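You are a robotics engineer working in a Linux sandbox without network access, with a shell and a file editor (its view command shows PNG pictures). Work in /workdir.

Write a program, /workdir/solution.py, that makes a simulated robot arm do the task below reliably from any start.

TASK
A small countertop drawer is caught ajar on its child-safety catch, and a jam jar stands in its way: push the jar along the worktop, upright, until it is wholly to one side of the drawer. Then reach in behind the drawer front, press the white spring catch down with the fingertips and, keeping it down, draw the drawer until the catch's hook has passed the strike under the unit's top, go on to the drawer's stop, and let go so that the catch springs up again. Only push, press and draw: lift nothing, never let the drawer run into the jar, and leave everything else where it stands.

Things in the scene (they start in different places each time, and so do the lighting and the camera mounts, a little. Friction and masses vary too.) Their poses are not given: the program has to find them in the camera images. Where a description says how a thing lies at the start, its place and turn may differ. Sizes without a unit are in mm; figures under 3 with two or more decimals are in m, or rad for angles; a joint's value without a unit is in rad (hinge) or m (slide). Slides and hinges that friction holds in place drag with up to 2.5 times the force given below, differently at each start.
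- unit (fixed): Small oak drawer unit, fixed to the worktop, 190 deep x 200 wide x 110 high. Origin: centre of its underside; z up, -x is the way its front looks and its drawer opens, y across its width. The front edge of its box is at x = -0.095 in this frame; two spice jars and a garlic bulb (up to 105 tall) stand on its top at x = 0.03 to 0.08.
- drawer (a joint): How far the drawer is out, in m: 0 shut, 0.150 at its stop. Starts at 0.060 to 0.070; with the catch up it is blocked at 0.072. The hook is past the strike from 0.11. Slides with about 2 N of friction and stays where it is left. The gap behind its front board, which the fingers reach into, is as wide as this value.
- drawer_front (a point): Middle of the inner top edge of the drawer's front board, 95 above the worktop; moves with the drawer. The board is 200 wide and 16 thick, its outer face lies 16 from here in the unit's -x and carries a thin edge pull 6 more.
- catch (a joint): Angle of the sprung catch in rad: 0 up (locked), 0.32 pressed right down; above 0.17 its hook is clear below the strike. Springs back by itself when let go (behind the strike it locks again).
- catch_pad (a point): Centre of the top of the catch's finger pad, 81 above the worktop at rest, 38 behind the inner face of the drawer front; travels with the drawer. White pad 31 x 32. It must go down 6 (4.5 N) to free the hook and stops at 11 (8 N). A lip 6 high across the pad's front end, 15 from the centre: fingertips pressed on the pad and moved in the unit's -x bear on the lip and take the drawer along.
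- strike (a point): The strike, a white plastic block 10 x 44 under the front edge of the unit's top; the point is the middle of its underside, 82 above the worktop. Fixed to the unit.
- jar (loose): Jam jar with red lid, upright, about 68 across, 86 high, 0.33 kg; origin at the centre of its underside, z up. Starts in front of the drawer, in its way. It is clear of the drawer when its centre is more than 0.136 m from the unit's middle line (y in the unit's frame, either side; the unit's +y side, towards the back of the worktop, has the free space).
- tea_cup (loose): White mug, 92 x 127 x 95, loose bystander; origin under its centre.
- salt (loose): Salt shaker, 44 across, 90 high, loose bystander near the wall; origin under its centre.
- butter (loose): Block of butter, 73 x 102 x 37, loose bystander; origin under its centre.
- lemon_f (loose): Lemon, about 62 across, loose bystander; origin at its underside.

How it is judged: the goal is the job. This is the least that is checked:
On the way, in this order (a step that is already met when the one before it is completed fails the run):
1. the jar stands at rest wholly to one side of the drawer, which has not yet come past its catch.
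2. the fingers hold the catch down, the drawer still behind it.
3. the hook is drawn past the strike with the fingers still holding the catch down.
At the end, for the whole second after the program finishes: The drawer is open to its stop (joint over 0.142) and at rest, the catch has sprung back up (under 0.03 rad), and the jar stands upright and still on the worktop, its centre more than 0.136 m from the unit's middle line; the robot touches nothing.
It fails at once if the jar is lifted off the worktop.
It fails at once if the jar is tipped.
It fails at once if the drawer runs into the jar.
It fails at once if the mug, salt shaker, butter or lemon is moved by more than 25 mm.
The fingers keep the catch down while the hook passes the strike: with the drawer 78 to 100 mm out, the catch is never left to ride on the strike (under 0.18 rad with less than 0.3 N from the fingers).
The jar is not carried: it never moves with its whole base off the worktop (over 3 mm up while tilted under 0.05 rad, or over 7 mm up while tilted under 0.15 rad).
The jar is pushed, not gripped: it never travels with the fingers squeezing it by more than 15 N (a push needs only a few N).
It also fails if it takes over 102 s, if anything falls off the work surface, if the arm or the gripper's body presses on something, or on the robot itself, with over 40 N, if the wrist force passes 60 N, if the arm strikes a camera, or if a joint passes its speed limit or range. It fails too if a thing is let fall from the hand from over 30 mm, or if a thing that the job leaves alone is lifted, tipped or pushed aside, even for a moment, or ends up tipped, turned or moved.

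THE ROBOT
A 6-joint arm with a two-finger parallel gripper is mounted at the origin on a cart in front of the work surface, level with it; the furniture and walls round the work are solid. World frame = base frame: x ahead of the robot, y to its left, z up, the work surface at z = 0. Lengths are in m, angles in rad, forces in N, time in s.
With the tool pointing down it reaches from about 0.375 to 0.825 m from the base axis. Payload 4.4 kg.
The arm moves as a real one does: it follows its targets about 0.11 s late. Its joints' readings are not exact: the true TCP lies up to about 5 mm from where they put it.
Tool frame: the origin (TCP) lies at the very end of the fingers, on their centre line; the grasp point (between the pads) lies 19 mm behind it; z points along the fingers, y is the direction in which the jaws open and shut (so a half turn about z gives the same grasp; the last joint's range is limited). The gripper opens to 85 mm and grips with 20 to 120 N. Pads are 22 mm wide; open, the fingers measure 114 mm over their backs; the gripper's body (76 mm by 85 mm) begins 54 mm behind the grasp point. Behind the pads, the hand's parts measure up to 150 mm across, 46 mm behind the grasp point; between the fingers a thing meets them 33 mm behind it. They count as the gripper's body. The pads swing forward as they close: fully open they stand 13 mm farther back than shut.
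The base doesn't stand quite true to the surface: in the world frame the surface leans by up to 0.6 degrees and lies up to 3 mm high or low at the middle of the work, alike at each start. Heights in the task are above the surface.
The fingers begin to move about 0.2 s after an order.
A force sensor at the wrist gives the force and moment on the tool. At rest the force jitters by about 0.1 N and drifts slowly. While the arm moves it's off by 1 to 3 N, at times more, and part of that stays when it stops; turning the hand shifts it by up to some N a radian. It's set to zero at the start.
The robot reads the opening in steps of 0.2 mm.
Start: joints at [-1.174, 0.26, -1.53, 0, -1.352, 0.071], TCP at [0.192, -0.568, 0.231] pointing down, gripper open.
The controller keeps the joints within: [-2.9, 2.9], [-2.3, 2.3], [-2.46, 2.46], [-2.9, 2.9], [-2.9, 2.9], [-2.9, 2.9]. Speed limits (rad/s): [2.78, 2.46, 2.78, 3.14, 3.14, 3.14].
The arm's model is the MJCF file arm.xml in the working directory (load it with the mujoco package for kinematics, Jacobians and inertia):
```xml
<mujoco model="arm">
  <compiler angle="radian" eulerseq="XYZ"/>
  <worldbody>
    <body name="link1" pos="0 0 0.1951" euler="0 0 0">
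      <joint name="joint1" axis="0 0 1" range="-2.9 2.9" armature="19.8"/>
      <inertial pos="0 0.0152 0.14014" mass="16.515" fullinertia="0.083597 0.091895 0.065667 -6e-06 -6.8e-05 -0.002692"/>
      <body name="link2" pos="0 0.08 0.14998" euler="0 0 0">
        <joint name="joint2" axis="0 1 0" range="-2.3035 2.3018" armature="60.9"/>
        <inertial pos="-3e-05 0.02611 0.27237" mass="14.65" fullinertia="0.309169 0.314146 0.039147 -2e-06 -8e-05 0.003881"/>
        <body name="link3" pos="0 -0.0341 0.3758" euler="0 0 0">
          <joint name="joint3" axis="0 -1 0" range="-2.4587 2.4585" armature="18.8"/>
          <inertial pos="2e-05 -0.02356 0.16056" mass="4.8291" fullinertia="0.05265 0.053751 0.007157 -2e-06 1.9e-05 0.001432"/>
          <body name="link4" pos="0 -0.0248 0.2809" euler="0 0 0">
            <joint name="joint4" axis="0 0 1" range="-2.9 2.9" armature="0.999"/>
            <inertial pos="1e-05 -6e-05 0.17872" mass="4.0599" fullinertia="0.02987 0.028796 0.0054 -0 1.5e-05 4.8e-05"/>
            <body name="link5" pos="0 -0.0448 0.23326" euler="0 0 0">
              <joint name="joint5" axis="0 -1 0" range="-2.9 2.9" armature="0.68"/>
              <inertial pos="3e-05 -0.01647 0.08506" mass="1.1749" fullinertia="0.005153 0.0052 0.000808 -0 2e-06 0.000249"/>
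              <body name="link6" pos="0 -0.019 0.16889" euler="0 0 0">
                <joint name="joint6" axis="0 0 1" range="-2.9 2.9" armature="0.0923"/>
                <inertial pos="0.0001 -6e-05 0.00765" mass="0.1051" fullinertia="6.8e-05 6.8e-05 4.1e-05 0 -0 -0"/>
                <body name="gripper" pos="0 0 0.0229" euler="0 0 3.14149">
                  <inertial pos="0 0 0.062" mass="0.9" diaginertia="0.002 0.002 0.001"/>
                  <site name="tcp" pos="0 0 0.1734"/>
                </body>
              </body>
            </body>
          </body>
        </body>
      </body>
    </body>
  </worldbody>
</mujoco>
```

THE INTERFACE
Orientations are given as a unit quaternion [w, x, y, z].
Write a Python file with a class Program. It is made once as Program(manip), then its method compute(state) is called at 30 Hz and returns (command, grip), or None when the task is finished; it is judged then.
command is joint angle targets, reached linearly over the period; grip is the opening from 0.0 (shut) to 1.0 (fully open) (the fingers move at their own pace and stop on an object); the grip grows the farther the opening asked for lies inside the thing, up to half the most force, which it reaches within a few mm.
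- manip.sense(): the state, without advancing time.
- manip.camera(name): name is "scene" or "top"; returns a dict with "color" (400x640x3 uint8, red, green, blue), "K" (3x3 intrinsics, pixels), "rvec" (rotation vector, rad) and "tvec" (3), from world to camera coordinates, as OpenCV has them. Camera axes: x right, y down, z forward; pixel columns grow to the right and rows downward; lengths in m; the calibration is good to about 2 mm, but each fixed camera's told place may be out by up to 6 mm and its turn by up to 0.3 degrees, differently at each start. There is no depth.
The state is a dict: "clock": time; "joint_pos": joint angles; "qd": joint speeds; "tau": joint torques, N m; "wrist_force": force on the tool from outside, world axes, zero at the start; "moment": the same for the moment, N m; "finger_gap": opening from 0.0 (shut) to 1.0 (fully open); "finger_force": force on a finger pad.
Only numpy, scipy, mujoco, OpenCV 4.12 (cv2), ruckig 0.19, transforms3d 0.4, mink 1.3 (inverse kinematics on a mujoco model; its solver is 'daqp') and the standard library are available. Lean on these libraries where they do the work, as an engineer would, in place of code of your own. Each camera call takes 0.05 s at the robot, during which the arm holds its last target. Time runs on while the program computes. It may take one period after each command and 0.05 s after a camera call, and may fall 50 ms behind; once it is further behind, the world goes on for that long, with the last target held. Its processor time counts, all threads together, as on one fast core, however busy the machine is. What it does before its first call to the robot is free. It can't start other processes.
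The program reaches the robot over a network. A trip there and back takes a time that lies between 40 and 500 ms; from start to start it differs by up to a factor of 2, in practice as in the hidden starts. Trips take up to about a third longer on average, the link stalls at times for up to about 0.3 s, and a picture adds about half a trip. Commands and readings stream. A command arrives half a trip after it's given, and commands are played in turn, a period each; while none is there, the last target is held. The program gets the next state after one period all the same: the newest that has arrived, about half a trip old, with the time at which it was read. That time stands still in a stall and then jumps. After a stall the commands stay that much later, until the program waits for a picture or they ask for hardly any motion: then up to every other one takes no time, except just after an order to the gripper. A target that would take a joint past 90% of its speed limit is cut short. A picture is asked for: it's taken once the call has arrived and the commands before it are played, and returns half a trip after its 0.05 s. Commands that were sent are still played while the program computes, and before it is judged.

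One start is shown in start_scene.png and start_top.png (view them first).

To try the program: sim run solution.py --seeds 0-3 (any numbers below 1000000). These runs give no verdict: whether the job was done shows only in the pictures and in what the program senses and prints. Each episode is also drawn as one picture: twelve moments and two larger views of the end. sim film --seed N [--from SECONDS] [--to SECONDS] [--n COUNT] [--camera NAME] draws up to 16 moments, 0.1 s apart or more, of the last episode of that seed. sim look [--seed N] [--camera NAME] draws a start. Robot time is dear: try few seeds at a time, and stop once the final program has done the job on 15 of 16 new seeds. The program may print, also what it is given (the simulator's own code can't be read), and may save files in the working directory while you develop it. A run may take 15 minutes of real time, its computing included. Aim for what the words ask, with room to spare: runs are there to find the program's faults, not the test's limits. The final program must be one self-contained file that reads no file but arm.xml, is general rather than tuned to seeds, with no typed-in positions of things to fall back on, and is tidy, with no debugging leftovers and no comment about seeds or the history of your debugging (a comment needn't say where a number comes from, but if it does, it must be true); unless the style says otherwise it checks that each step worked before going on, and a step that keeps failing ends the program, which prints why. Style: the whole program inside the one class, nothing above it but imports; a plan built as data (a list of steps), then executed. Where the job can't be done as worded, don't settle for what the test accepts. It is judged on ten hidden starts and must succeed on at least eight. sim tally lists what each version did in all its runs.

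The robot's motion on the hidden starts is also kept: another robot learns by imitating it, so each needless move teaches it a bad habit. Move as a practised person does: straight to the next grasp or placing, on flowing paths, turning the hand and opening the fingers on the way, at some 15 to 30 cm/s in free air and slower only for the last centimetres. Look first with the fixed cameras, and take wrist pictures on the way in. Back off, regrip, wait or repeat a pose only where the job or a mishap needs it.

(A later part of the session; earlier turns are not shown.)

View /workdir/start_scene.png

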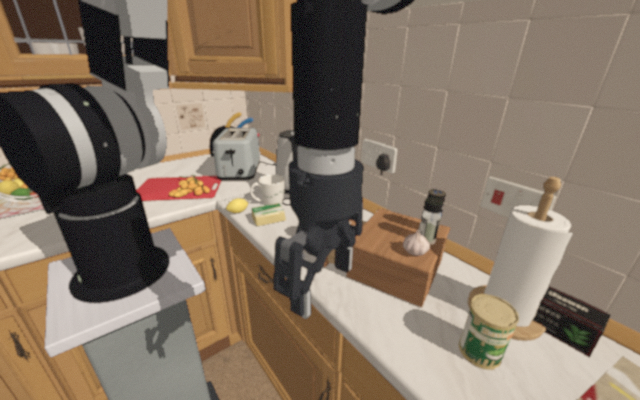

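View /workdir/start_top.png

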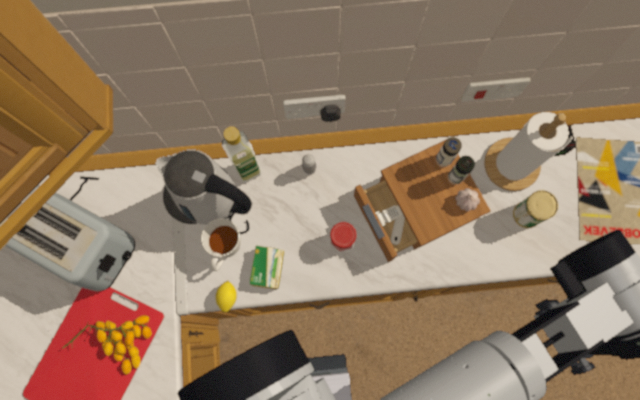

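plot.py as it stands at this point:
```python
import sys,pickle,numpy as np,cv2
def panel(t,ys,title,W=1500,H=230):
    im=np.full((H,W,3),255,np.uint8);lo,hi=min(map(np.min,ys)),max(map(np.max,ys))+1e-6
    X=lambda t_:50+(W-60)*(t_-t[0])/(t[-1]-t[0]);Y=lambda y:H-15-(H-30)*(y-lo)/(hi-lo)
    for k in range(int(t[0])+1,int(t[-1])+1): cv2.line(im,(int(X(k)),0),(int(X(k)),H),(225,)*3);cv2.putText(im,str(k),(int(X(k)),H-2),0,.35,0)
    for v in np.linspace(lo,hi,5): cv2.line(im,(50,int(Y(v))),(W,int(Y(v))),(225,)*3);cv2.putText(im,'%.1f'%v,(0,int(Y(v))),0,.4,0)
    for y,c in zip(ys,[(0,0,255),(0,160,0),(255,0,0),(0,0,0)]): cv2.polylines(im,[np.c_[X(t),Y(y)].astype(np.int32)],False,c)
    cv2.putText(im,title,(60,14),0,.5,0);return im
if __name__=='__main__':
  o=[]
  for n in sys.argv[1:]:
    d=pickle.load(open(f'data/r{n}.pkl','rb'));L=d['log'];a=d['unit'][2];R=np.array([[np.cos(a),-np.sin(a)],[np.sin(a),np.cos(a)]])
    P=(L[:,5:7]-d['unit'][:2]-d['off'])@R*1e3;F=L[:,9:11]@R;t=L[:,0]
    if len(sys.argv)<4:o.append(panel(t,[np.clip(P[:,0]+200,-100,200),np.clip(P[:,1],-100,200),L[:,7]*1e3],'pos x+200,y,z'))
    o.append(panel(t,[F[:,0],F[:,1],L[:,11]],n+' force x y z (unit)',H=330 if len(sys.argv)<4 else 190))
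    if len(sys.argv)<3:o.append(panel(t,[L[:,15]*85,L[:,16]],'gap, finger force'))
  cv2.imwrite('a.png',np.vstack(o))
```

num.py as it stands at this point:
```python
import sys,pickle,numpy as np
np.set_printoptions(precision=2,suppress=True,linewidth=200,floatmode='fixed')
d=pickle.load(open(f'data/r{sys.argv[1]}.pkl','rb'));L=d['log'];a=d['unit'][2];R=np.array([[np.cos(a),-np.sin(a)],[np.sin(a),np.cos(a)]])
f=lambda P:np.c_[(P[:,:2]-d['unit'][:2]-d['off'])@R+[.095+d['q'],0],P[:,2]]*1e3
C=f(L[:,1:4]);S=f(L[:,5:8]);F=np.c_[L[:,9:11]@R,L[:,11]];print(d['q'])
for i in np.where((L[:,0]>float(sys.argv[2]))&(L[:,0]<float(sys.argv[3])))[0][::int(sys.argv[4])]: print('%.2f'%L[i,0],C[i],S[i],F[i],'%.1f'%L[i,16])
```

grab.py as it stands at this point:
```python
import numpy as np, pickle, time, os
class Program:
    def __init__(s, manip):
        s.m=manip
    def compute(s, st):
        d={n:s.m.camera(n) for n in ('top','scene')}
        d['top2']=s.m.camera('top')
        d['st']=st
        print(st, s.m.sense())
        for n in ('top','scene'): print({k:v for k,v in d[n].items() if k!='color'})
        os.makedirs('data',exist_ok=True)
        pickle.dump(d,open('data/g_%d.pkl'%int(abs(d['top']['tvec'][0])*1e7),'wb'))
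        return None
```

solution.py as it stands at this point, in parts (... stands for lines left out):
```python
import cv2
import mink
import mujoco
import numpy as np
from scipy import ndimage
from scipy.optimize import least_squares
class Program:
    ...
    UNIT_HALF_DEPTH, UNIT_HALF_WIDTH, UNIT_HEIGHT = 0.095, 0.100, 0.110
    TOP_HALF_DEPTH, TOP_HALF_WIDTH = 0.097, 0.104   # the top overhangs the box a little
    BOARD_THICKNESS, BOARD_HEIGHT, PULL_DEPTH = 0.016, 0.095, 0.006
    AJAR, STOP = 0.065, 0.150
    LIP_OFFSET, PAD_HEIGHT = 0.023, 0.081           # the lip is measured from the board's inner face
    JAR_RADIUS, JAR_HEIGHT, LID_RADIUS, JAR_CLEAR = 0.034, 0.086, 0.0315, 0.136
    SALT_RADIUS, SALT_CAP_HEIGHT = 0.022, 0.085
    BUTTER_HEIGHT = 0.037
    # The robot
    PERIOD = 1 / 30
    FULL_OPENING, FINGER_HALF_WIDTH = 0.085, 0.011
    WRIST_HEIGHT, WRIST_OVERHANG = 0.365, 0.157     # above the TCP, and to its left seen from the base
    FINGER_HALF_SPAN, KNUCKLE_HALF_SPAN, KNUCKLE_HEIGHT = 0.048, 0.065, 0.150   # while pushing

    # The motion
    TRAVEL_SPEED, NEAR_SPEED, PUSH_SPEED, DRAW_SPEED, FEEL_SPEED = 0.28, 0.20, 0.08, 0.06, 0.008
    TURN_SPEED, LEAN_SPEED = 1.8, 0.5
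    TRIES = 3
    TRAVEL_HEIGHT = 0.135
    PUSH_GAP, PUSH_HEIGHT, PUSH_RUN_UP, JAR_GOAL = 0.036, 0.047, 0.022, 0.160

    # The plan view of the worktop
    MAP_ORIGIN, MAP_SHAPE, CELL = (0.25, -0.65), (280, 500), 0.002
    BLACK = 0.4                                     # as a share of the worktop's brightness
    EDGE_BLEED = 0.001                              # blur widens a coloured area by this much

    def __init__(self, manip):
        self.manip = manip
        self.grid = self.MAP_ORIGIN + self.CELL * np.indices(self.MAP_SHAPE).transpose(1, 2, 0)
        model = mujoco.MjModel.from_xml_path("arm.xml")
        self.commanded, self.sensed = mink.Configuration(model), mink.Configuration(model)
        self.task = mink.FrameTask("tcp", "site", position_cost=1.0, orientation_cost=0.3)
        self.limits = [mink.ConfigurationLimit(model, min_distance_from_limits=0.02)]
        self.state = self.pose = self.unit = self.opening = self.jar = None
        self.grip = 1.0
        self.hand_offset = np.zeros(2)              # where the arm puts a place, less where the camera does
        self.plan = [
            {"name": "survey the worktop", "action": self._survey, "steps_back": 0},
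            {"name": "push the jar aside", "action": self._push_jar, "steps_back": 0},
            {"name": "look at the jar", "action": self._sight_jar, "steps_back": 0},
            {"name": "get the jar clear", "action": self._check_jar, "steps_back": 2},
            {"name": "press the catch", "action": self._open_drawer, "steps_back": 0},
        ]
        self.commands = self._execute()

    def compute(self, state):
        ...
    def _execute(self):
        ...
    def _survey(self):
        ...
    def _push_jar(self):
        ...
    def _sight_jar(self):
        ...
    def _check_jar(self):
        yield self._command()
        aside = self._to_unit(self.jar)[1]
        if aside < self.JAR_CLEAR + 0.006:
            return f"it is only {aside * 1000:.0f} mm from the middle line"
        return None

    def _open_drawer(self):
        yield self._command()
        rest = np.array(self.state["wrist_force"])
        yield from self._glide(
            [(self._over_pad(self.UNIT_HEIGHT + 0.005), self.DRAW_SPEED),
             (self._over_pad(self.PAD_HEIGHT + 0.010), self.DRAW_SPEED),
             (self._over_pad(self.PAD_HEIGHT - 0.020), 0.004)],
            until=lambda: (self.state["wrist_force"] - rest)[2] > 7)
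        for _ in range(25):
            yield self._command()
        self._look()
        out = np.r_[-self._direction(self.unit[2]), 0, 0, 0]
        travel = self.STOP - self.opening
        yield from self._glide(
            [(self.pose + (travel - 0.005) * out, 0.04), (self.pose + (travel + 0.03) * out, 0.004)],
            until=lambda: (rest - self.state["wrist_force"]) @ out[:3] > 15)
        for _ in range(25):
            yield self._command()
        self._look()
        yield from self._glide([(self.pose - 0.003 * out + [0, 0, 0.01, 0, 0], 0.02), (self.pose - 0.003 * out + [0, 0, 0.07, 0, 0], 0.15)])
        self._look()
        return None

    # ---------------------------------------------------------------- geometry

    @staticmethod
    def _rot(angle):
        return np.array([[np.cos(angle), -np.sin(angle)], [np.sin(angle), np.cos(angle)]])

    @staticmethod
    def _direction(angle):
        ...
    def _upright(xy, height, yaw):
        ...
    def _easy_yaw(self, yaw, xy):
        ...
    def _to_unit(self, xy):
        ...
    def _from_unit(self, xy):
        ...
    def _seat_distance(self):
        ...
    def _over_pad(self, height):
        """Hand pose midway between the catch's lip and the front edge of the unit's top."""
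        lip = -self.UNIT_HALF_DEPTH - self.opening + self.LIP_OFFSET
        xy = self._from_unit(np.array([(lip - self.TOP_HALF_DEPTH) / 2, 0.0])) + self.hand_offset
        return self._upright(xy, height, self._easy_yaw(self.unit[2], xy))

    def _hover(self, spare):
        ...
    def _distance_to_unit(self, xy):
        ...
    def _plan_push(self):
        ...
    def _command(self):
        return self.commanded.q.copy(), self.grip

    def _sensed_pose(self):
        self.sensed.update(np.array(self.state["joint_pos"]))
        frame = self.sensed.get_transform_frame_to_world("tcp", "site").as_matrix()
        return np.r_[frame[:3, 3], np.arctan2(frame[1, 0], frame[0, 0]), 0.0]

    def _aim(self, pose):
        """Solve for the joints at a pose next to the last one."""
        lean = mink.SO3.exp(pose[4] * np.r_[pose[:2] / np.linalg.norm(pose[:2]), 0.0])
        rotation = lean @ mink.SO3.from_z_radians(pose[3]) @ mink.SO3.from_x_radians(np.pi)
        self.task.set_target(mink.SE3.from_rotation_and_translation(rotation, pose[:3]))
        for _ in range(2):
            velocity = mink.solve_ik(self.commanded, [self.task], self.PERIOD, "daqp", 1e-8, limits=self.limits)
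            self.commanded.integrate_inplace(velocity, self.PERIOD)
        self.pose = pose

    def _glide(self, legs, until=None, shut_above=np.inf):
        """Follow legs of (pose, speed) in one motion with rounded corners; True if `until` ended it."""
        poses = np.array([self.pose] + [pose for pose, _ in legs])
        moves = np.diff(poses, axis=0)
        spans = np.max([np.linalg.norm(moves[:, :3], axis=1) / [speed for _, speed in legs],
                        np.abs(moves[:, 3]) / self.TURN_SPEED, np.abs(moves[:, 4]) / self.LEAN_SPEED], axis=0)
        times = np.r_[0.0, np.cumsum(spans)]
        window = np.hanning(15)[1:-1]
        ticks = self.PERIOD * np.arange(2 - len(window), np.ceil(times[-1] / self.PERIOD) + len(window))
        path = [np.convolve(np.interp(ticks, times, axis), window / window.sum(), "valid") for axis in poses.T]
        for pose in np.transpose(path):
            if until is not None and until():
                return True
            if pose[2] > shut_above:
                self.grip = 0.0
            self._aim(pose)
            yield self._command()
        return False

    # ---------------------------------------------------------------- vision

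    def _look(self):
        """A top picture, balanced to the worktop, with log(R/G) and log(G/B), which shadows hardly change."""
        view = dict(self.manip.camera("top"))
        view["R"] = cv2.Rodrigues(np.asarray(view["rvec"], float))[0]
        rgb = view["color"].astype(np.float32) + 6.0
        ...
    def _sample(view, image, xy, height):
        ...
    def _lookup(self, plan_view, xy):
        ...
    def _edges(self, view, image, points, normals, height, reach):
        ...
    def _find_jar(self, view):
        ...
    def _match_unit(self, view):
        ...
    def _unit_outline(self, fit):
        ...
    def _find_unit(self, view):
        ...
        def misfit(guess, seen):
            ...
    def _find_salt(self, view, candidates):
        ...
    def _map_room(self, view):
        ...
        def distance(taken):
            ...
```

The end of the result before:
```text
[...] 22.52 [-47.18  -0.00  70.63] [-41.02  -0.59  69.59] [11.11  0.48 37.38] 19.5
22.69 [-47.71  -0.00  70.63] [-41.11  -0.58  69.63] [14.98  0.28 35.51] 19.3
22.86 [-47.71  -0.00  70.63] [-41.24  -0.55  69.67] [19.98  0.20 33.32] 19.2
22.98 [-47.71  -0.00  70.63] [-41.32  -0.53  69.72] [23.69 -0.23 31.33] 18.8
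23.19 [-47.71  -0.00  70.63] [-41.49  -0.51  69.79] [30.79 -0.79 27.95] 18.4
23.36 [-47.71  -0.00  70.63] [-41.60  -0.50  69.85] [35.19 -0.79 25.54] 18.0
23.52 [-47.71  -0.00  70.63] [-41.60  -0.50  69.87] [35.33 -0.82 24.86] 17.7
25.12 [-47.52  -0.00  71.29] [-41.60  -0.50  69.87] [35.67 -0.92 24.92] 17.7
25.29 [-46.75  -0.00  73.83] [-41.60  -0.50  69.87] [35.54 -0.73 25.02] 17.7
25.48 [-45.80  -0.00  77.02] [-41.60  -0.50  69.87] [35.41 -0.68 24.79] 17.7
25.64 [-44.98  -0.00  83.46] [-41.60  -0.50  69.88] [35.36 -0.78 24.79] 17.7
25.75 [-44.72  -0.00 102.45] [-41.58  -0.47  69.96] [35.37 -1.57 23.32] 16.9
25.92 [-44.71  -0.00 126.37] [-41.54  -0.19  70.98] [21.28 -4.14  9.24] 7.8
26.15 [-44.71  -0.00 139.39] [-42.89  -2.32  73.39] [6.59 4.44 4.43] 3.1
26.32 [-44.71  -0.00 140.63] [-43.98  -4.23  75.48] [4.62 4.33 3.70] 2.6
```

```bash
cd /workdir; python - <<'E'
s=open('solution.py').read()
a=s.index("    def _open_drawer");b=s.index("    # ---------------------------------------------------------------- geometry")
s=s[:a]+'''    def _press_catch(self):
        """Press until force times depth, which gives the catch's angle wherever the fingers land, is enough."""
        self.free_force = np.array(self.state["wrist_force"])
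        trusted = np.linalg.norm(self.hand_offset) < self.LIKELY_OFFSET
        speed = self.ENTRY_SPEED if trusted else self.FEEL_SPEED / 2
        yield from self._glide(
            [(self._over_pad(self.UNIT_HEIGHT + 0.008), self.ENTRY_SPEED),
             (self._over_pad(self.PAD_HEIGHT + 0.005), speed),
             (self._over_pad(self.PAD_HEIGHT), self.FEEL_SPEED)],
            until=lambda: self.pose[2] < self.PAD_HEIGHT + 0.003 or self._force()[2] > 3.0)
        touch = self._sensed_pose()[2]
        for _ in range(self.PATIENCE):
            height, force = self._sensed_pose()[2], max(self._force()[2], 0.0)
            if self.state["finger_force"] < self.TOUCH_FORCE:
                touch = height
            depth = touch - height
            if force > self.SOLID_FORCE or height < self.PAD_HEIGHT - 0.022:
                break
            stiffness = np.clip(force / depth, *self.CATCH_STIFFNESS) if depth > 0.002 else 1200.0
            goal = max(touch - np.sqrt(self.PRESSED_WORK / stiffness), height - 0.008)
            if depth > 0.003 and force * depth > self.FREED_WORK and self.pose[2] < goal + 0.0005:
                print("touch", touch, "stiffness", stiffness, "goal", goal, self.pose[2])
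                return None
            self._aim(self.pose - np.clip(self.pose[2] - goal, 0.0, self.FEEL_SPEED * self.PERIOD) * self.UP)
            yield self._command()
        yield from self._lift()
        return "the fingers did not feel its spring give way"

    def _draw(self):
        """Draw by the distance seen in the picture, then feel for the stop."""
        out = np.r_[-self._direction(self.unit[2]), 0.0, 0.0, 0.0]
        start, travel = self.pose, self.STOP - self.opening

        def drawn():
            return (self._sensed_pose() - start) @ out

        def pull():
            return -self._force() @ out[:3]

        yield from self._glide(
            [(start + (travel - 0.004) * out, self.DRAW_SPEED), (start + (travel + 0.003) * out, self.DRAW_SPEED / 3)],
            until=lambda: pull() > self.SOLID_FORCE)
        for _ in range(self.PATIENCE):
            if pull() > self.STOP_FORCE and drawn() > travel - 0.004:
                print("stop", drawn() - travel)
                return None
            if pull() > self.SOLID_FORCE or drawn() > travel + 0.025:
                break
            slack = drawn() + 0.004 - (self.pose - start) @ out     # readings come late: never lead them by much
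            self._aim(self.pose + np.clip(slack, 0.0, self.FEEL_SPEED * self.PERIOD) * out)
            yield self._command()
        self.opening = min(self.opening + drawn(), self.STOP)
        yield from self._lift()
        return "its stop was not felt where it should be"

    def _let_go(self):
        yield from self._lift()
        for _ in range(self.PATIENCE):
            if self._sensed_pose()[2] > self.BOARD_HEIGHT and self.state["finger_force"] < self.TOUCH_FORCE:
                return None
            yield self._command()
        return "the fingers still touch something"

'''+s[b:]
s=s.replace('''self._open_drawer, "steps_back": 0},
''','''self._press_catch, "steps_back": 0},
            {"name": "draw the drawer", "action": self._draw, "steps_back": 1},
            {"name": "let go of the catch", "action": self._let_go, "steps_back": 0},
''')
s=s.replace('''    def _aim(self''','''    def _force(self):
        return self.state["wrist_force"] - self.free_force

    def _aim(self''')
s=s.replace('''        return False

''','''        return False

    def _lift(self):
        """Straight up out of the drawer, slowly while the catch follows the fingers."""
        rise = self.TRAVEL_HEIGHT - self.pose[2]
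        yield from self._glide([(self.pose + min(rise, 0.012) * self.UP, self.ENTRY_SPEED / 2),
                                (self.pose + rise * self.UP, self.NEAR_SPEED)])

''')
s=s.replace('''    TRAVEL_SPEED, NEAR_SPEED, PUSH_SPEED, DRAW_SPEED, FEEL_SPEED = 0.28, 0.20, 0.08, 0.06, 0.008
''','''    UP = np.array([0.0, 0.0, 1.0, 0.0, 0.0])
    TRAVEL_SPEED, NEAR_SPEED, ENTRY_SPEED = 0.28, 0.20, 0.08
    PUSH_SPEED, DRAW_SPEED, FEEL_SPEED = 0.08, 0.06, 0.012
''')
s=s.replace("    TRIES = 3\n","    TRIES, PATIENCE = 3, 240                        # per step; periods spent feeling for a contact\n")
s=s.replace('''
    # The plan view''','''    LIKELY_OFFSET = 0.016                           # between hand and camera

    # The forces
    TOUCH_FORCE, STOP_FORCE, SOLID_FORCE = 0.2, 9.0, 25.0
    CATCH_STIFFNESS = (700.0, 2200.0)               # N/m, from the back of the pad to its lip
    FREED_WORK, PRESSED_WORK = 0.042, 0.060         # force times depth; the hook clears at 4.5 N x 6 mm

    # The plan view''')
open('solution.py','w').write(s)
E
(cat solution.py; echo SCENE=0; cat wrap.txt) > dev.py && sim run dev.py --seeds 1-2; python plot.py 2 3
```

View /workdir/a.png

```text
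seed 1: ran (14.96 s, 0.28 s of it while the program computed)
  peaks (forces smoothed over 0.04 s; joint_speed as a share of its limit): {'wrist_N': 28.93, 'joint_speed': 0.29}
  printed:
    log 2
    offset [ 0.00874341 -0.00168783] lean 0.16307449480118213
    touch 0.08208015270651567 stiffness 1091.0794567660237 goal 0.07466453324064859 0.07478254252717224
    stop 0.0021069606880800423
seed 2: ran (18.65 s, 0.43 s of it while the program computed)
  peaks (forces smoothed over 0.04 s; joint_speed as a share of its limit): {'wrist_N': 29.33, 'joint_speed': 0.41}
  printed:
    log 2
    offset [ 1.53643101e-06 -7.14593471e-03] lean 0.1371724336701524
    touch 0.08181528768889418 stiffness 946.6812372542661 goal 0.07385417556873666 0.0737512416097385
    stop 0.002536679636040415
seed 1 drawn, picture: /workdir/pics/film_9_1.png
seed 2 drawn, picture: /workdir/pics/film_9_2.png
2 run
Traceback (most recent call last):
  File "/workdir/plot.py", line 12, in <module>
    d=pickle.load(open(f'data/r{n}.pkl','rb'));L=d['log'];a=d['unit'][2];R=np.array([[np.cos(a),-np.sin(a)],[np.sin(a),np.cos(a)]])
                  ~~~~^^^^^^^^^^^^^^^^^^^^^^^
FileNotFoundError: [Errno 2] No such file or directory: 'data/r3.pkl'
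```

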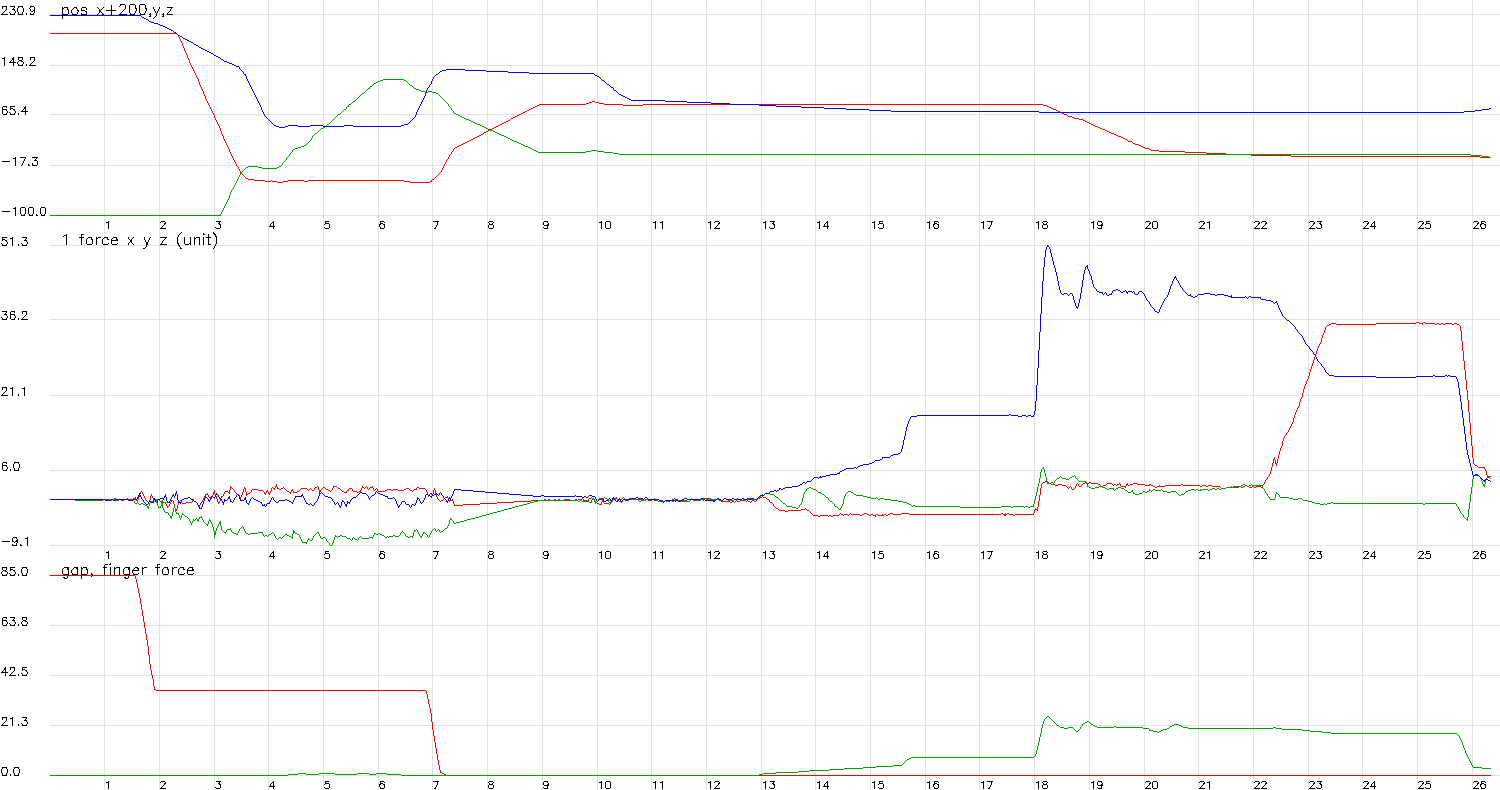

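```bash
cd /workdir; sed -i "s/s.n=len(\[f for f in os.listdir('data') if f.startswith('r')\])/s.n=os.urandom(2).hex()/" wrap.txt; python plot.py 2; python num.py 2 8.5 27 4
```

View /workdir/pics/film_9_1.png

```text
0.0655475055458884
8.67 [ 43.27   7.14 134.99] [ 43.22   5.69 137.41] [0.18 0.14 0.02] 0.0
8.79 [ 43.27   6.62 133.76] [ 43.43   6.31 135.68] [0.42 0.08 0.26] 0.0
8.95 [ 43.27   4.43 128.53] [ 43.15   6.28 134.29] [ 0.19  0.08 -0.16] 0.0
9.09 [ 43.27   1.53 120.22] [ 43.16   6.41 134.37] [0.37 0.00 0.02] 0.0
9.23 [ 43.27   0.15 110.51] [ 43.24   6.51 134.47] [ 0.25  0.10 -0.01] 0.0
9.37 [43.27  0.00 99.96] [ 43.45   6.95 134.60] [-0.52 -0.39  0.18] 0.0
9.46 [43.27  0.00 90.49] [ 46.78   7.48 132.87] [0.90 0.64 0.99] 0.0
9.58 [43.27  0.00 85.28] [ 44.91   5.29 125.11] [ 0.65  0.35 -0.45] 0.0
9.71 [43.27  0.00 83.70] [ 43.28   4.32 117.62] [0.82 0.66 0.41] 0.0
9.82 [43.27  0.00 83.70] [ 43.67   3.41 109.43] [ 0.50 -0.27 -0.52] 0.0
10.02 [43.27  0.00 83.70] [42.33  0.08 92.36] [-0.51 -0.40  0.41] 0.0
10.15 [43.27  0.00 82.32] [42.71  0.29 86.51] [ 0.18 -0.05 -0.35] 0.0
10.29 [43.27  0.00 80.72] [42.70  0.16 83.73] [ 0.34 -0.02 -0.35] 0.0
10.43 [43.27  0.00 79.12] [42.85  0.28 83.56] [ 0.15 -0.05  0.01] 0.0
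10.56 [43.27  0.00 77.52] [42.99  0.43 83.56] [ 0.14  0.07 -0.00] 0.0
10.68 [43.27  0.00 76.49] [43.49  1.05 83.56] [ 0.05  0.44 -0.12] 0.0
10.79 [43.27  0.00 75.94] [43.59  1.16 83.02] [0.26 0.04 0.25] 0.0
10.94 [43.27  0.00 74.74] [42.94  0.35 80.11] [0.04 1.37 1.69] 0.8
11.07 [43.27  0.00 74.07] [42.76  0.13 78.01] [-2.30  1.24  3.91] 1.7
11.21 [43.27  0.00 73.82] [42.74  0.11 76.54] [-2.60  0.52  5.18] 2.2
11.27 [43.27  0.00 73.75] [42.72  0.09 76.21] [-2.83  0.86  5.19] 2.3
11.40 [43.27  0.00 73.75] [42.85  0.23 76.06] [-2.80 -1.80  5.57] 2.3
11.54 [43.26  0.00 73.75] [42.84  0.22 74.93] [-2.65 -1.83  6.54] 2.8
11.75 [42.07  0.00 73.75] [42.79  0.15 73.80] [-2.79 -0.69  7.30] 3.1
11.88 [37.01  0.00 73.75] [42.80  0.17 73.79] [-2.82 -0.89  7.40] 3.2
12.03 [29.27  0.00 73.75] [42.80  0.17 73.79] [-2.82 -1.12  7.34] 3.1
12.16 [21.27  0.00 73.75] [42.81  0.17 73.79] [-2.81 -1.18  7.29] 3.1
12.27 [13.27  0.00 73.75] [42.80  0.17 73.79] [-2.73 -1.05  7.49] 3.1
12.39 [ 5.27  0.00 73.75] [42.47 -0.20 72.99] [-2.42  5.40  8.44] 3.5
12.54 [-2.73  0.00 73.75] [38.99 -1.60 70.27] [ 4.14 13.95 27.93] 14.0
12.65 [-10.73   0.00  73.75] [32.99 -1.45 70.65] [ 4.02  9.61 19.75] 9.7
12.79 [-18.73   0.00  73.75] [24.02 -1.59 71.03] [ 3.23 12.08 11.30] 5.8
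12.93 [-26.72   0.00  73.75] [15.83 -1.69 71.04] [ 3.44 10.66 10.12] 5.4
13.08 [-34.01   0.00  73.75] [ 6.34 -1.66 70.95] [ 3.60 10.46 11.31] 6.0
13.21 [-38.80   0.00  73.75] [-1.17 -1.66 70.95] [ 3.91  9.96 10.75] 5.8
13.36 [-41.65   0.00  73.75] [-10.21  -1.66  70.96] [3.61 9.98 9.97] 5.5
13.47 [-43.57  -0.00  73.75] [-16.74  -1.66  70.96] [ 3.61  9.71 10.22] 5.3
13.60 [-44.16  -0.00  73.75] [-24.72  -1.67  70.96] [3.95 8.96 9.41] 5.1
13.66 [-44.18  -0.00  73.75] [-28.05  -1.68  70.98] [3.58 9.83 9.04] 4.8
13.79 [-44.18  -0.00  73.75] [-34.33  -1.89  71.07] [3.60 7.65 7.05] 3.9
13.98 [-44.18  -0.00  73.75] [-39.06  -1.97  71.02] [3.10 7.91 7.72] 4.2
14.12 [-44.87   0.00  73.75] [-40.87  -1.96  70.92] [3.07 7.90 9.41] 5.1
14.24 [-45.54   0.00  73.75] [-41.54  -1.97  70.95] [2.99 7.83 9.04] 4.8
14.41 [-45.56   0.00  73.75] [-41.56  -1.96  70.95] [3.16 7.91 9.04] 4.8
14.55 [-45.56   0.00  73.75] [-41.56  -1.96  70.95] [3.00 7.74 8.85] 4.8
14.67 [-45.93  -0.00  73.75] [-41.93  -1.89  70.87] [ 2.85  6.75 10.88] 5.5
14.80 [-46.80   0.00  73.75] [-42.80  -1.99  70.83] [ 2.99  8.40 11.07] 5.8
14.97 [-46.93  -0.00  73.75] [-42.93  -2.00  70.96] [3.10 8.31 8.52] 4.6
15.08 [-46.93  -0.00  73.75] [-42.93  -2.00  70.97] [3.09 8.20 8.51] 4.6
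15.22 [-47.28  -0.00  73.75] [-43.28  -1.93  70.89] [3.13 7.08 9.90] 5.3
15.36 [-47.64  -0.00  73.75] [-43.62  -1.95  70.89] [7.32 7.77 9.40] 5.6
15.49 [-47.65  -0.00  73.75] [-43.65  -2.00  71.05] [7.92 7.33 6.69] 4.3
15.62 [-47.65  -0.00  73.75] [-43.65  -2.01  71.04] [7.90 7.54 6.69] 4.4
15.76 [-47.66   0.00  73.81] [-43.80  -1.92  71.04] [10.62  5.05  6.55] 4.7
15.88 [-47.66   0.00  75.12] [-43.91  -1.85  71.04] [12.42  3.20  6.24] 4.9
16.01 [-47.66   0.00  79.18] [-43.91  -1.85  71.04] [12.41  3.09  6.31] 4.9
16.07 [-47.66   0.00  87.62] [-43.91  -1.85  71.04] [12.32  3.09  6.35] 4.9
16.27 [-47.66   0.00 106.26] [-43.91  -1.85  71.04] [12.51  2.89  6.33] 4.9
16.37 [-47.66   0.00 126.67] [-43.88  -1.76  71.31] [8.48 0.64 4.07] 3.2
16.50 [-47.66   0.00 134.50] [-43.64  -1.34  72.72] [ 5.80 -3.76  4.38] 2.9
16.68 [-47.66   0.00 135.00] [-45.20  -3.81  77.50] [2.48 1.69 1.57] 1.4
16.79 [-47.66   0.00 135.00] [-49.08  -8.41  85.68] [ 0.17 -1.00 -1.49] 0.0
16.96 [-47.66   0.00 135.00] [-48.42  -4.61 115.58] [-0.29  0.75  0.10] 0.0
```

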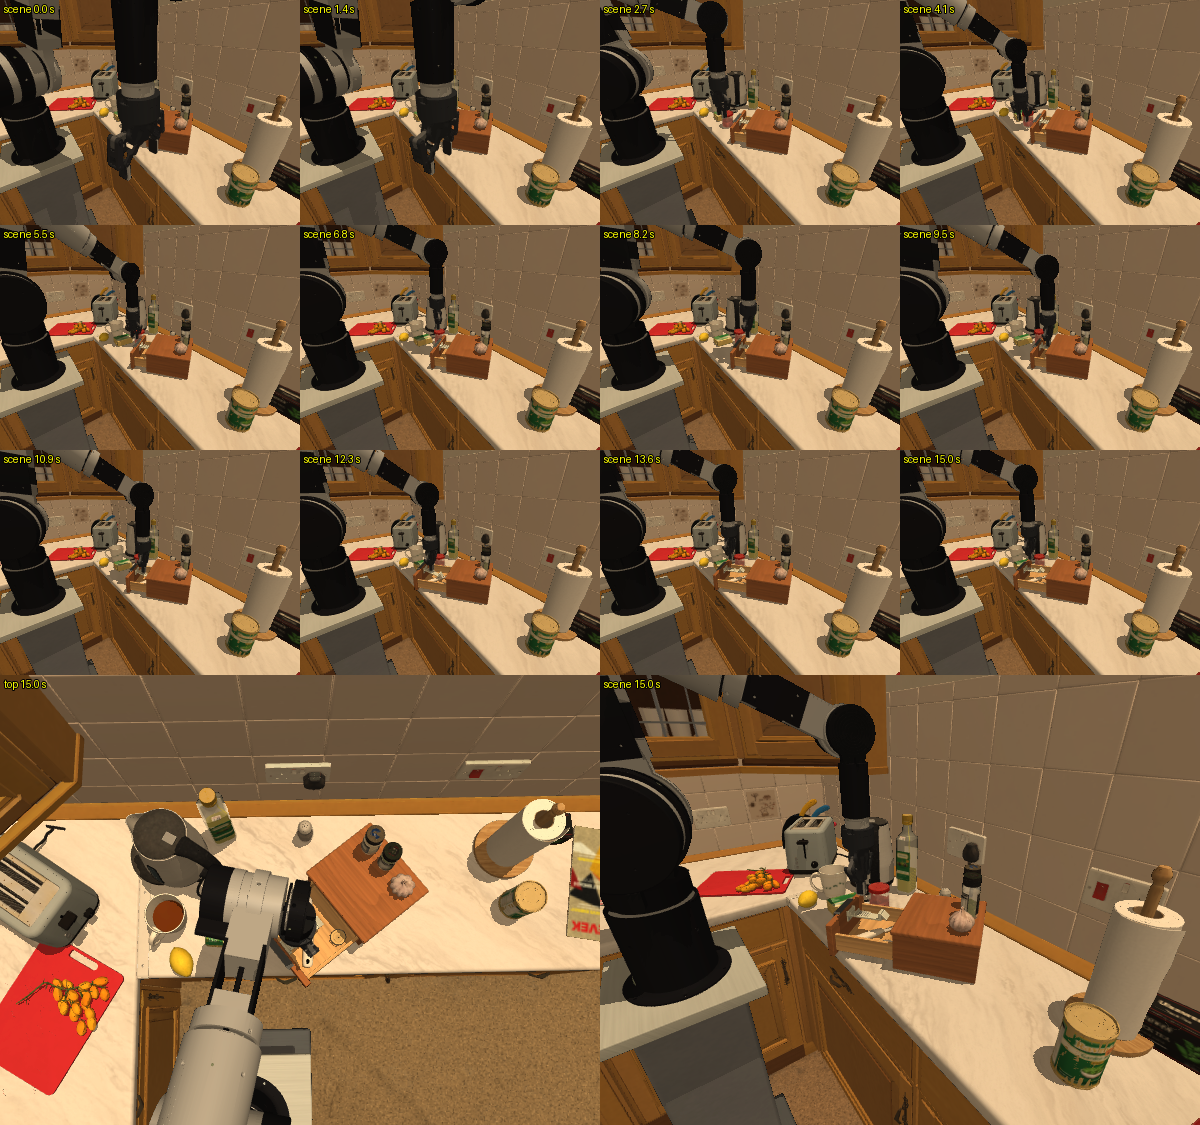

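```bash
cd /workdir; python - <<'E'
s=open('solution.py').read()
s=s.replace('''             (self._over_pad(self.PAD_HEIGHT), self.FEEL_SPEED)],
            until=lambda: self.pose[2] < self.PAD_HEIGHT + 0.003 or self._force()[2] > 3.0)''','''             (self._over_pad(self.PAD_HEIGHT - 0.006), self.FEEL_SPEED)],
            until=lambda: self.pose[2] < self.PAD_HEIGHT - 0.003 or self._touching())''')
s=s.replace('''            if self.state["finger_force"] < self.TOUCH_FORCE:
                touch = height
''','''            if not self._touching():
                touch = height
                self.free_force += 0.2 * self._force()
''')
s=s.replace('''self.BOARD_HEIGHT and self.state["finger_force"] < self.TOUCH_FORCE''','self.BOARD_HEIGHT and not self._touching()')
s=s.replace('''    def _aim(self''','''    def _touching(self):
        return self.state["finger_force"] > self.TOUCH_FORCE

    def _aim(self''')
s=s.replace('''        start, travel = self.pose, self.STOP - self.opening
''','''        start, travel = self.pose + self.DRAW_RISE * self.UP, self.STOP - self.opening
''')
s=s.replace('''            [(start + (travel - 0.004) * out, self.DRAW_SPEED), (start + (travel + 0.003) * out, self.DRAW_SPEED / 3)],
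''','''            [(start + 0.04 * travel * out, self.DRAW_SPEED / 3),
             (start + 0.96 * travel * out, self.DRAW_SPEED),
             (start + (travel + 0.005) * out, self.DRAW_SPEED / 3)],
''')
s=s.replace("drawn() + 0.004 - (","drawn() + 0.005 - (")
s=s.replace("    LIKELY_OFFSET =","    DRAW_RISE = 0.0012                              # the hand sinks a little when it starts to draw\n    LIKELY_OFFSET =")
s=s.replace('''        xy = self._from_unit(np.array([(lip - self.TOP_HALF_DEPTH) / 2, 0.0])) + self.hand_offset
''','''        x = min((lip - self.TOP_HALF_DEPTH) / 2, lip + 2 * self.FINGER_HALF_WIDTH)
        xy = self._from_unit(np.array([x, 0.0])) + self.hand_offset
''').replace('''"""Hand pose midway between the catch's lip and the front edge of the unit's top."""''','''"""Hand pose over the pad, clear of both the catch's lip and the front edge of the unit's top."""''')
open('solution.py','w').write(s)
s=open('wrap.txt').read()
s=s.replace("    def compute(s, st):","""        s.plan.append(dict(name='park',action=s.park,steps_back=0))
    def park(s):
        yield from s._glide([(np.r_[.3,-.3,.22,-1.245,0],.3),(np.r_[.192,-.568,.231,-1.245,0],.3)])
        s._look()
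    def compute(s, st):""")
open('wrap.txt','w').write(s)
E
cat > ev.py <<'E'
import sys,pickle,numpy as np,cv2
from solution import Program
o=[]
for n in sys.argv[1:]:
    d=pickle.load(open(f'data/r{n}.pkl','rb'));a,b=d['pics'][0],d['pics'][-1]
    class M:
        def camera(s,n): return b
    p=Program(M());p.unit=d['unit'];v=p._look();j=p._find_jar(v)
    e=p._unit_outline(np.r_[p.unit,.15])[4:];q=.15-np.median([(p._edges(v,v['ratio'][...,0].copy(),*k,.012)-k[0])@k[1] for k in e])
    print(n,'q0 %.1f end %.1f'%(d['q']*1e3,q*1e3),'jar',p._to_unit(j).round(3))
    A,B=(x['color'][110:320,160:480,::-1] for x in (a,b));o.append(cv2.resize(np.hstack([B,cv2.convertScaleAbs(cv2.absdiff(A,B),alpha=4)]),None,fx=1.35,fy=1.35))
if len(o)%2:o.append(o[0]*0)
cv2.imwrite('b.png',np.vstack([np.hstack(o[i:i+2]) for i in range(0,len(o),2)]))
E
(cat solution.py; echo SCENE=0; cat wrap.txt) > dev.py; for s in 32 39 40 25; do sim run dev.py --seeds $s; done | tee out.txt; L=$(awk '/ log /{print $2}' out.txt); python plot.py $L; python ev.py $L
```

View /workdir/a.png

View /workdir/b.png

```text
seed 32: ran (19.32 s, 0.27 s of it while the program computed)
  peaks (forces smoothed over 0.04 s; joint_speed as a share of its limit): {'wrist_N': 37.37, 'joint_speed': 0.43}
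  printed:
    log 3834
    offset [ 0.00494285 -0.00908666] lean 0.1627311273459559
    touch 0.0814185626033028 stiffness 1276.4133353559553 goal 0.07456241815740337 0.07434749479143732
    stop 0.0020397015447997102
seed 32 drawn, picture: /workdir/pics/film_10_32.png
1 run
seed 39: ran (19.34 s, 0.12 s of it while the program computed)
  peaks (forces smoothed over 0.04 s; joint_speed as a share of its limit): {'wrist_N': 26.68, 'joint_speed': 0.43}
  printed:
    log 154e
    offset [-0.00223585 -0.0007774 ] lean 0.14568481424387253
    touch 0.08157695915970772 stiffness 841.8182387835465 goal 0.0731345487673456 0.07296670478842232
    stop 0.000940033597617268
seed 39 drawn, picture: /workdir/pics/film_11_39.png
1 run
seed 40: ran (19.54 s, 0.27 s of it while the program computed)
  peaks (forces smoothed over 0.04 s; joint_speed as a share of its limit): {'wrist_N': 48.13, 'joint_speed': 0.46}
  printed:
    log 5570
    offset [-0.00393704  0.00983996] lean 0.06383060823761806
    touch 0.08215446725779782 stiffness 1380.3550454806223 goal 0.07556151058504652 0.07508339944593234
    stop 0.006107130387687676
seed 40 drawn, picture: /workdir/pics/film_12_40.png
1 run
seed 25: ran (18.77 s, 0.17 s of it while the program computed)
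  peaks (forces smoothed over 0.04 s; joint_speed as a share of its limit): {'wrist_N': 42.52, 'joint_speed': 0.43}
  printed:
    log e542
    offset [0.00147227 0.00506429] lean 0.07669541443801138
    touch 0.08199709950343931 stiffness 1166.8194733936484 goal 0.0748261974443739 0.07471617464352183
    stop 0.0009877427584333298
seed 25 drawn, picture: /workdir/pics/film_13_25.png
1 run
3834 q0 66.3 end 149.7 jar [-0.243  0.169]
154e q0 64.2 end 149.0 jar [-0.246  0.161]
5570 q0 66.0 end 148.0 jar [-0.297  0.15 ]
e542 q0 58.1 end 148.2 jar [-0.261  0.155]
```

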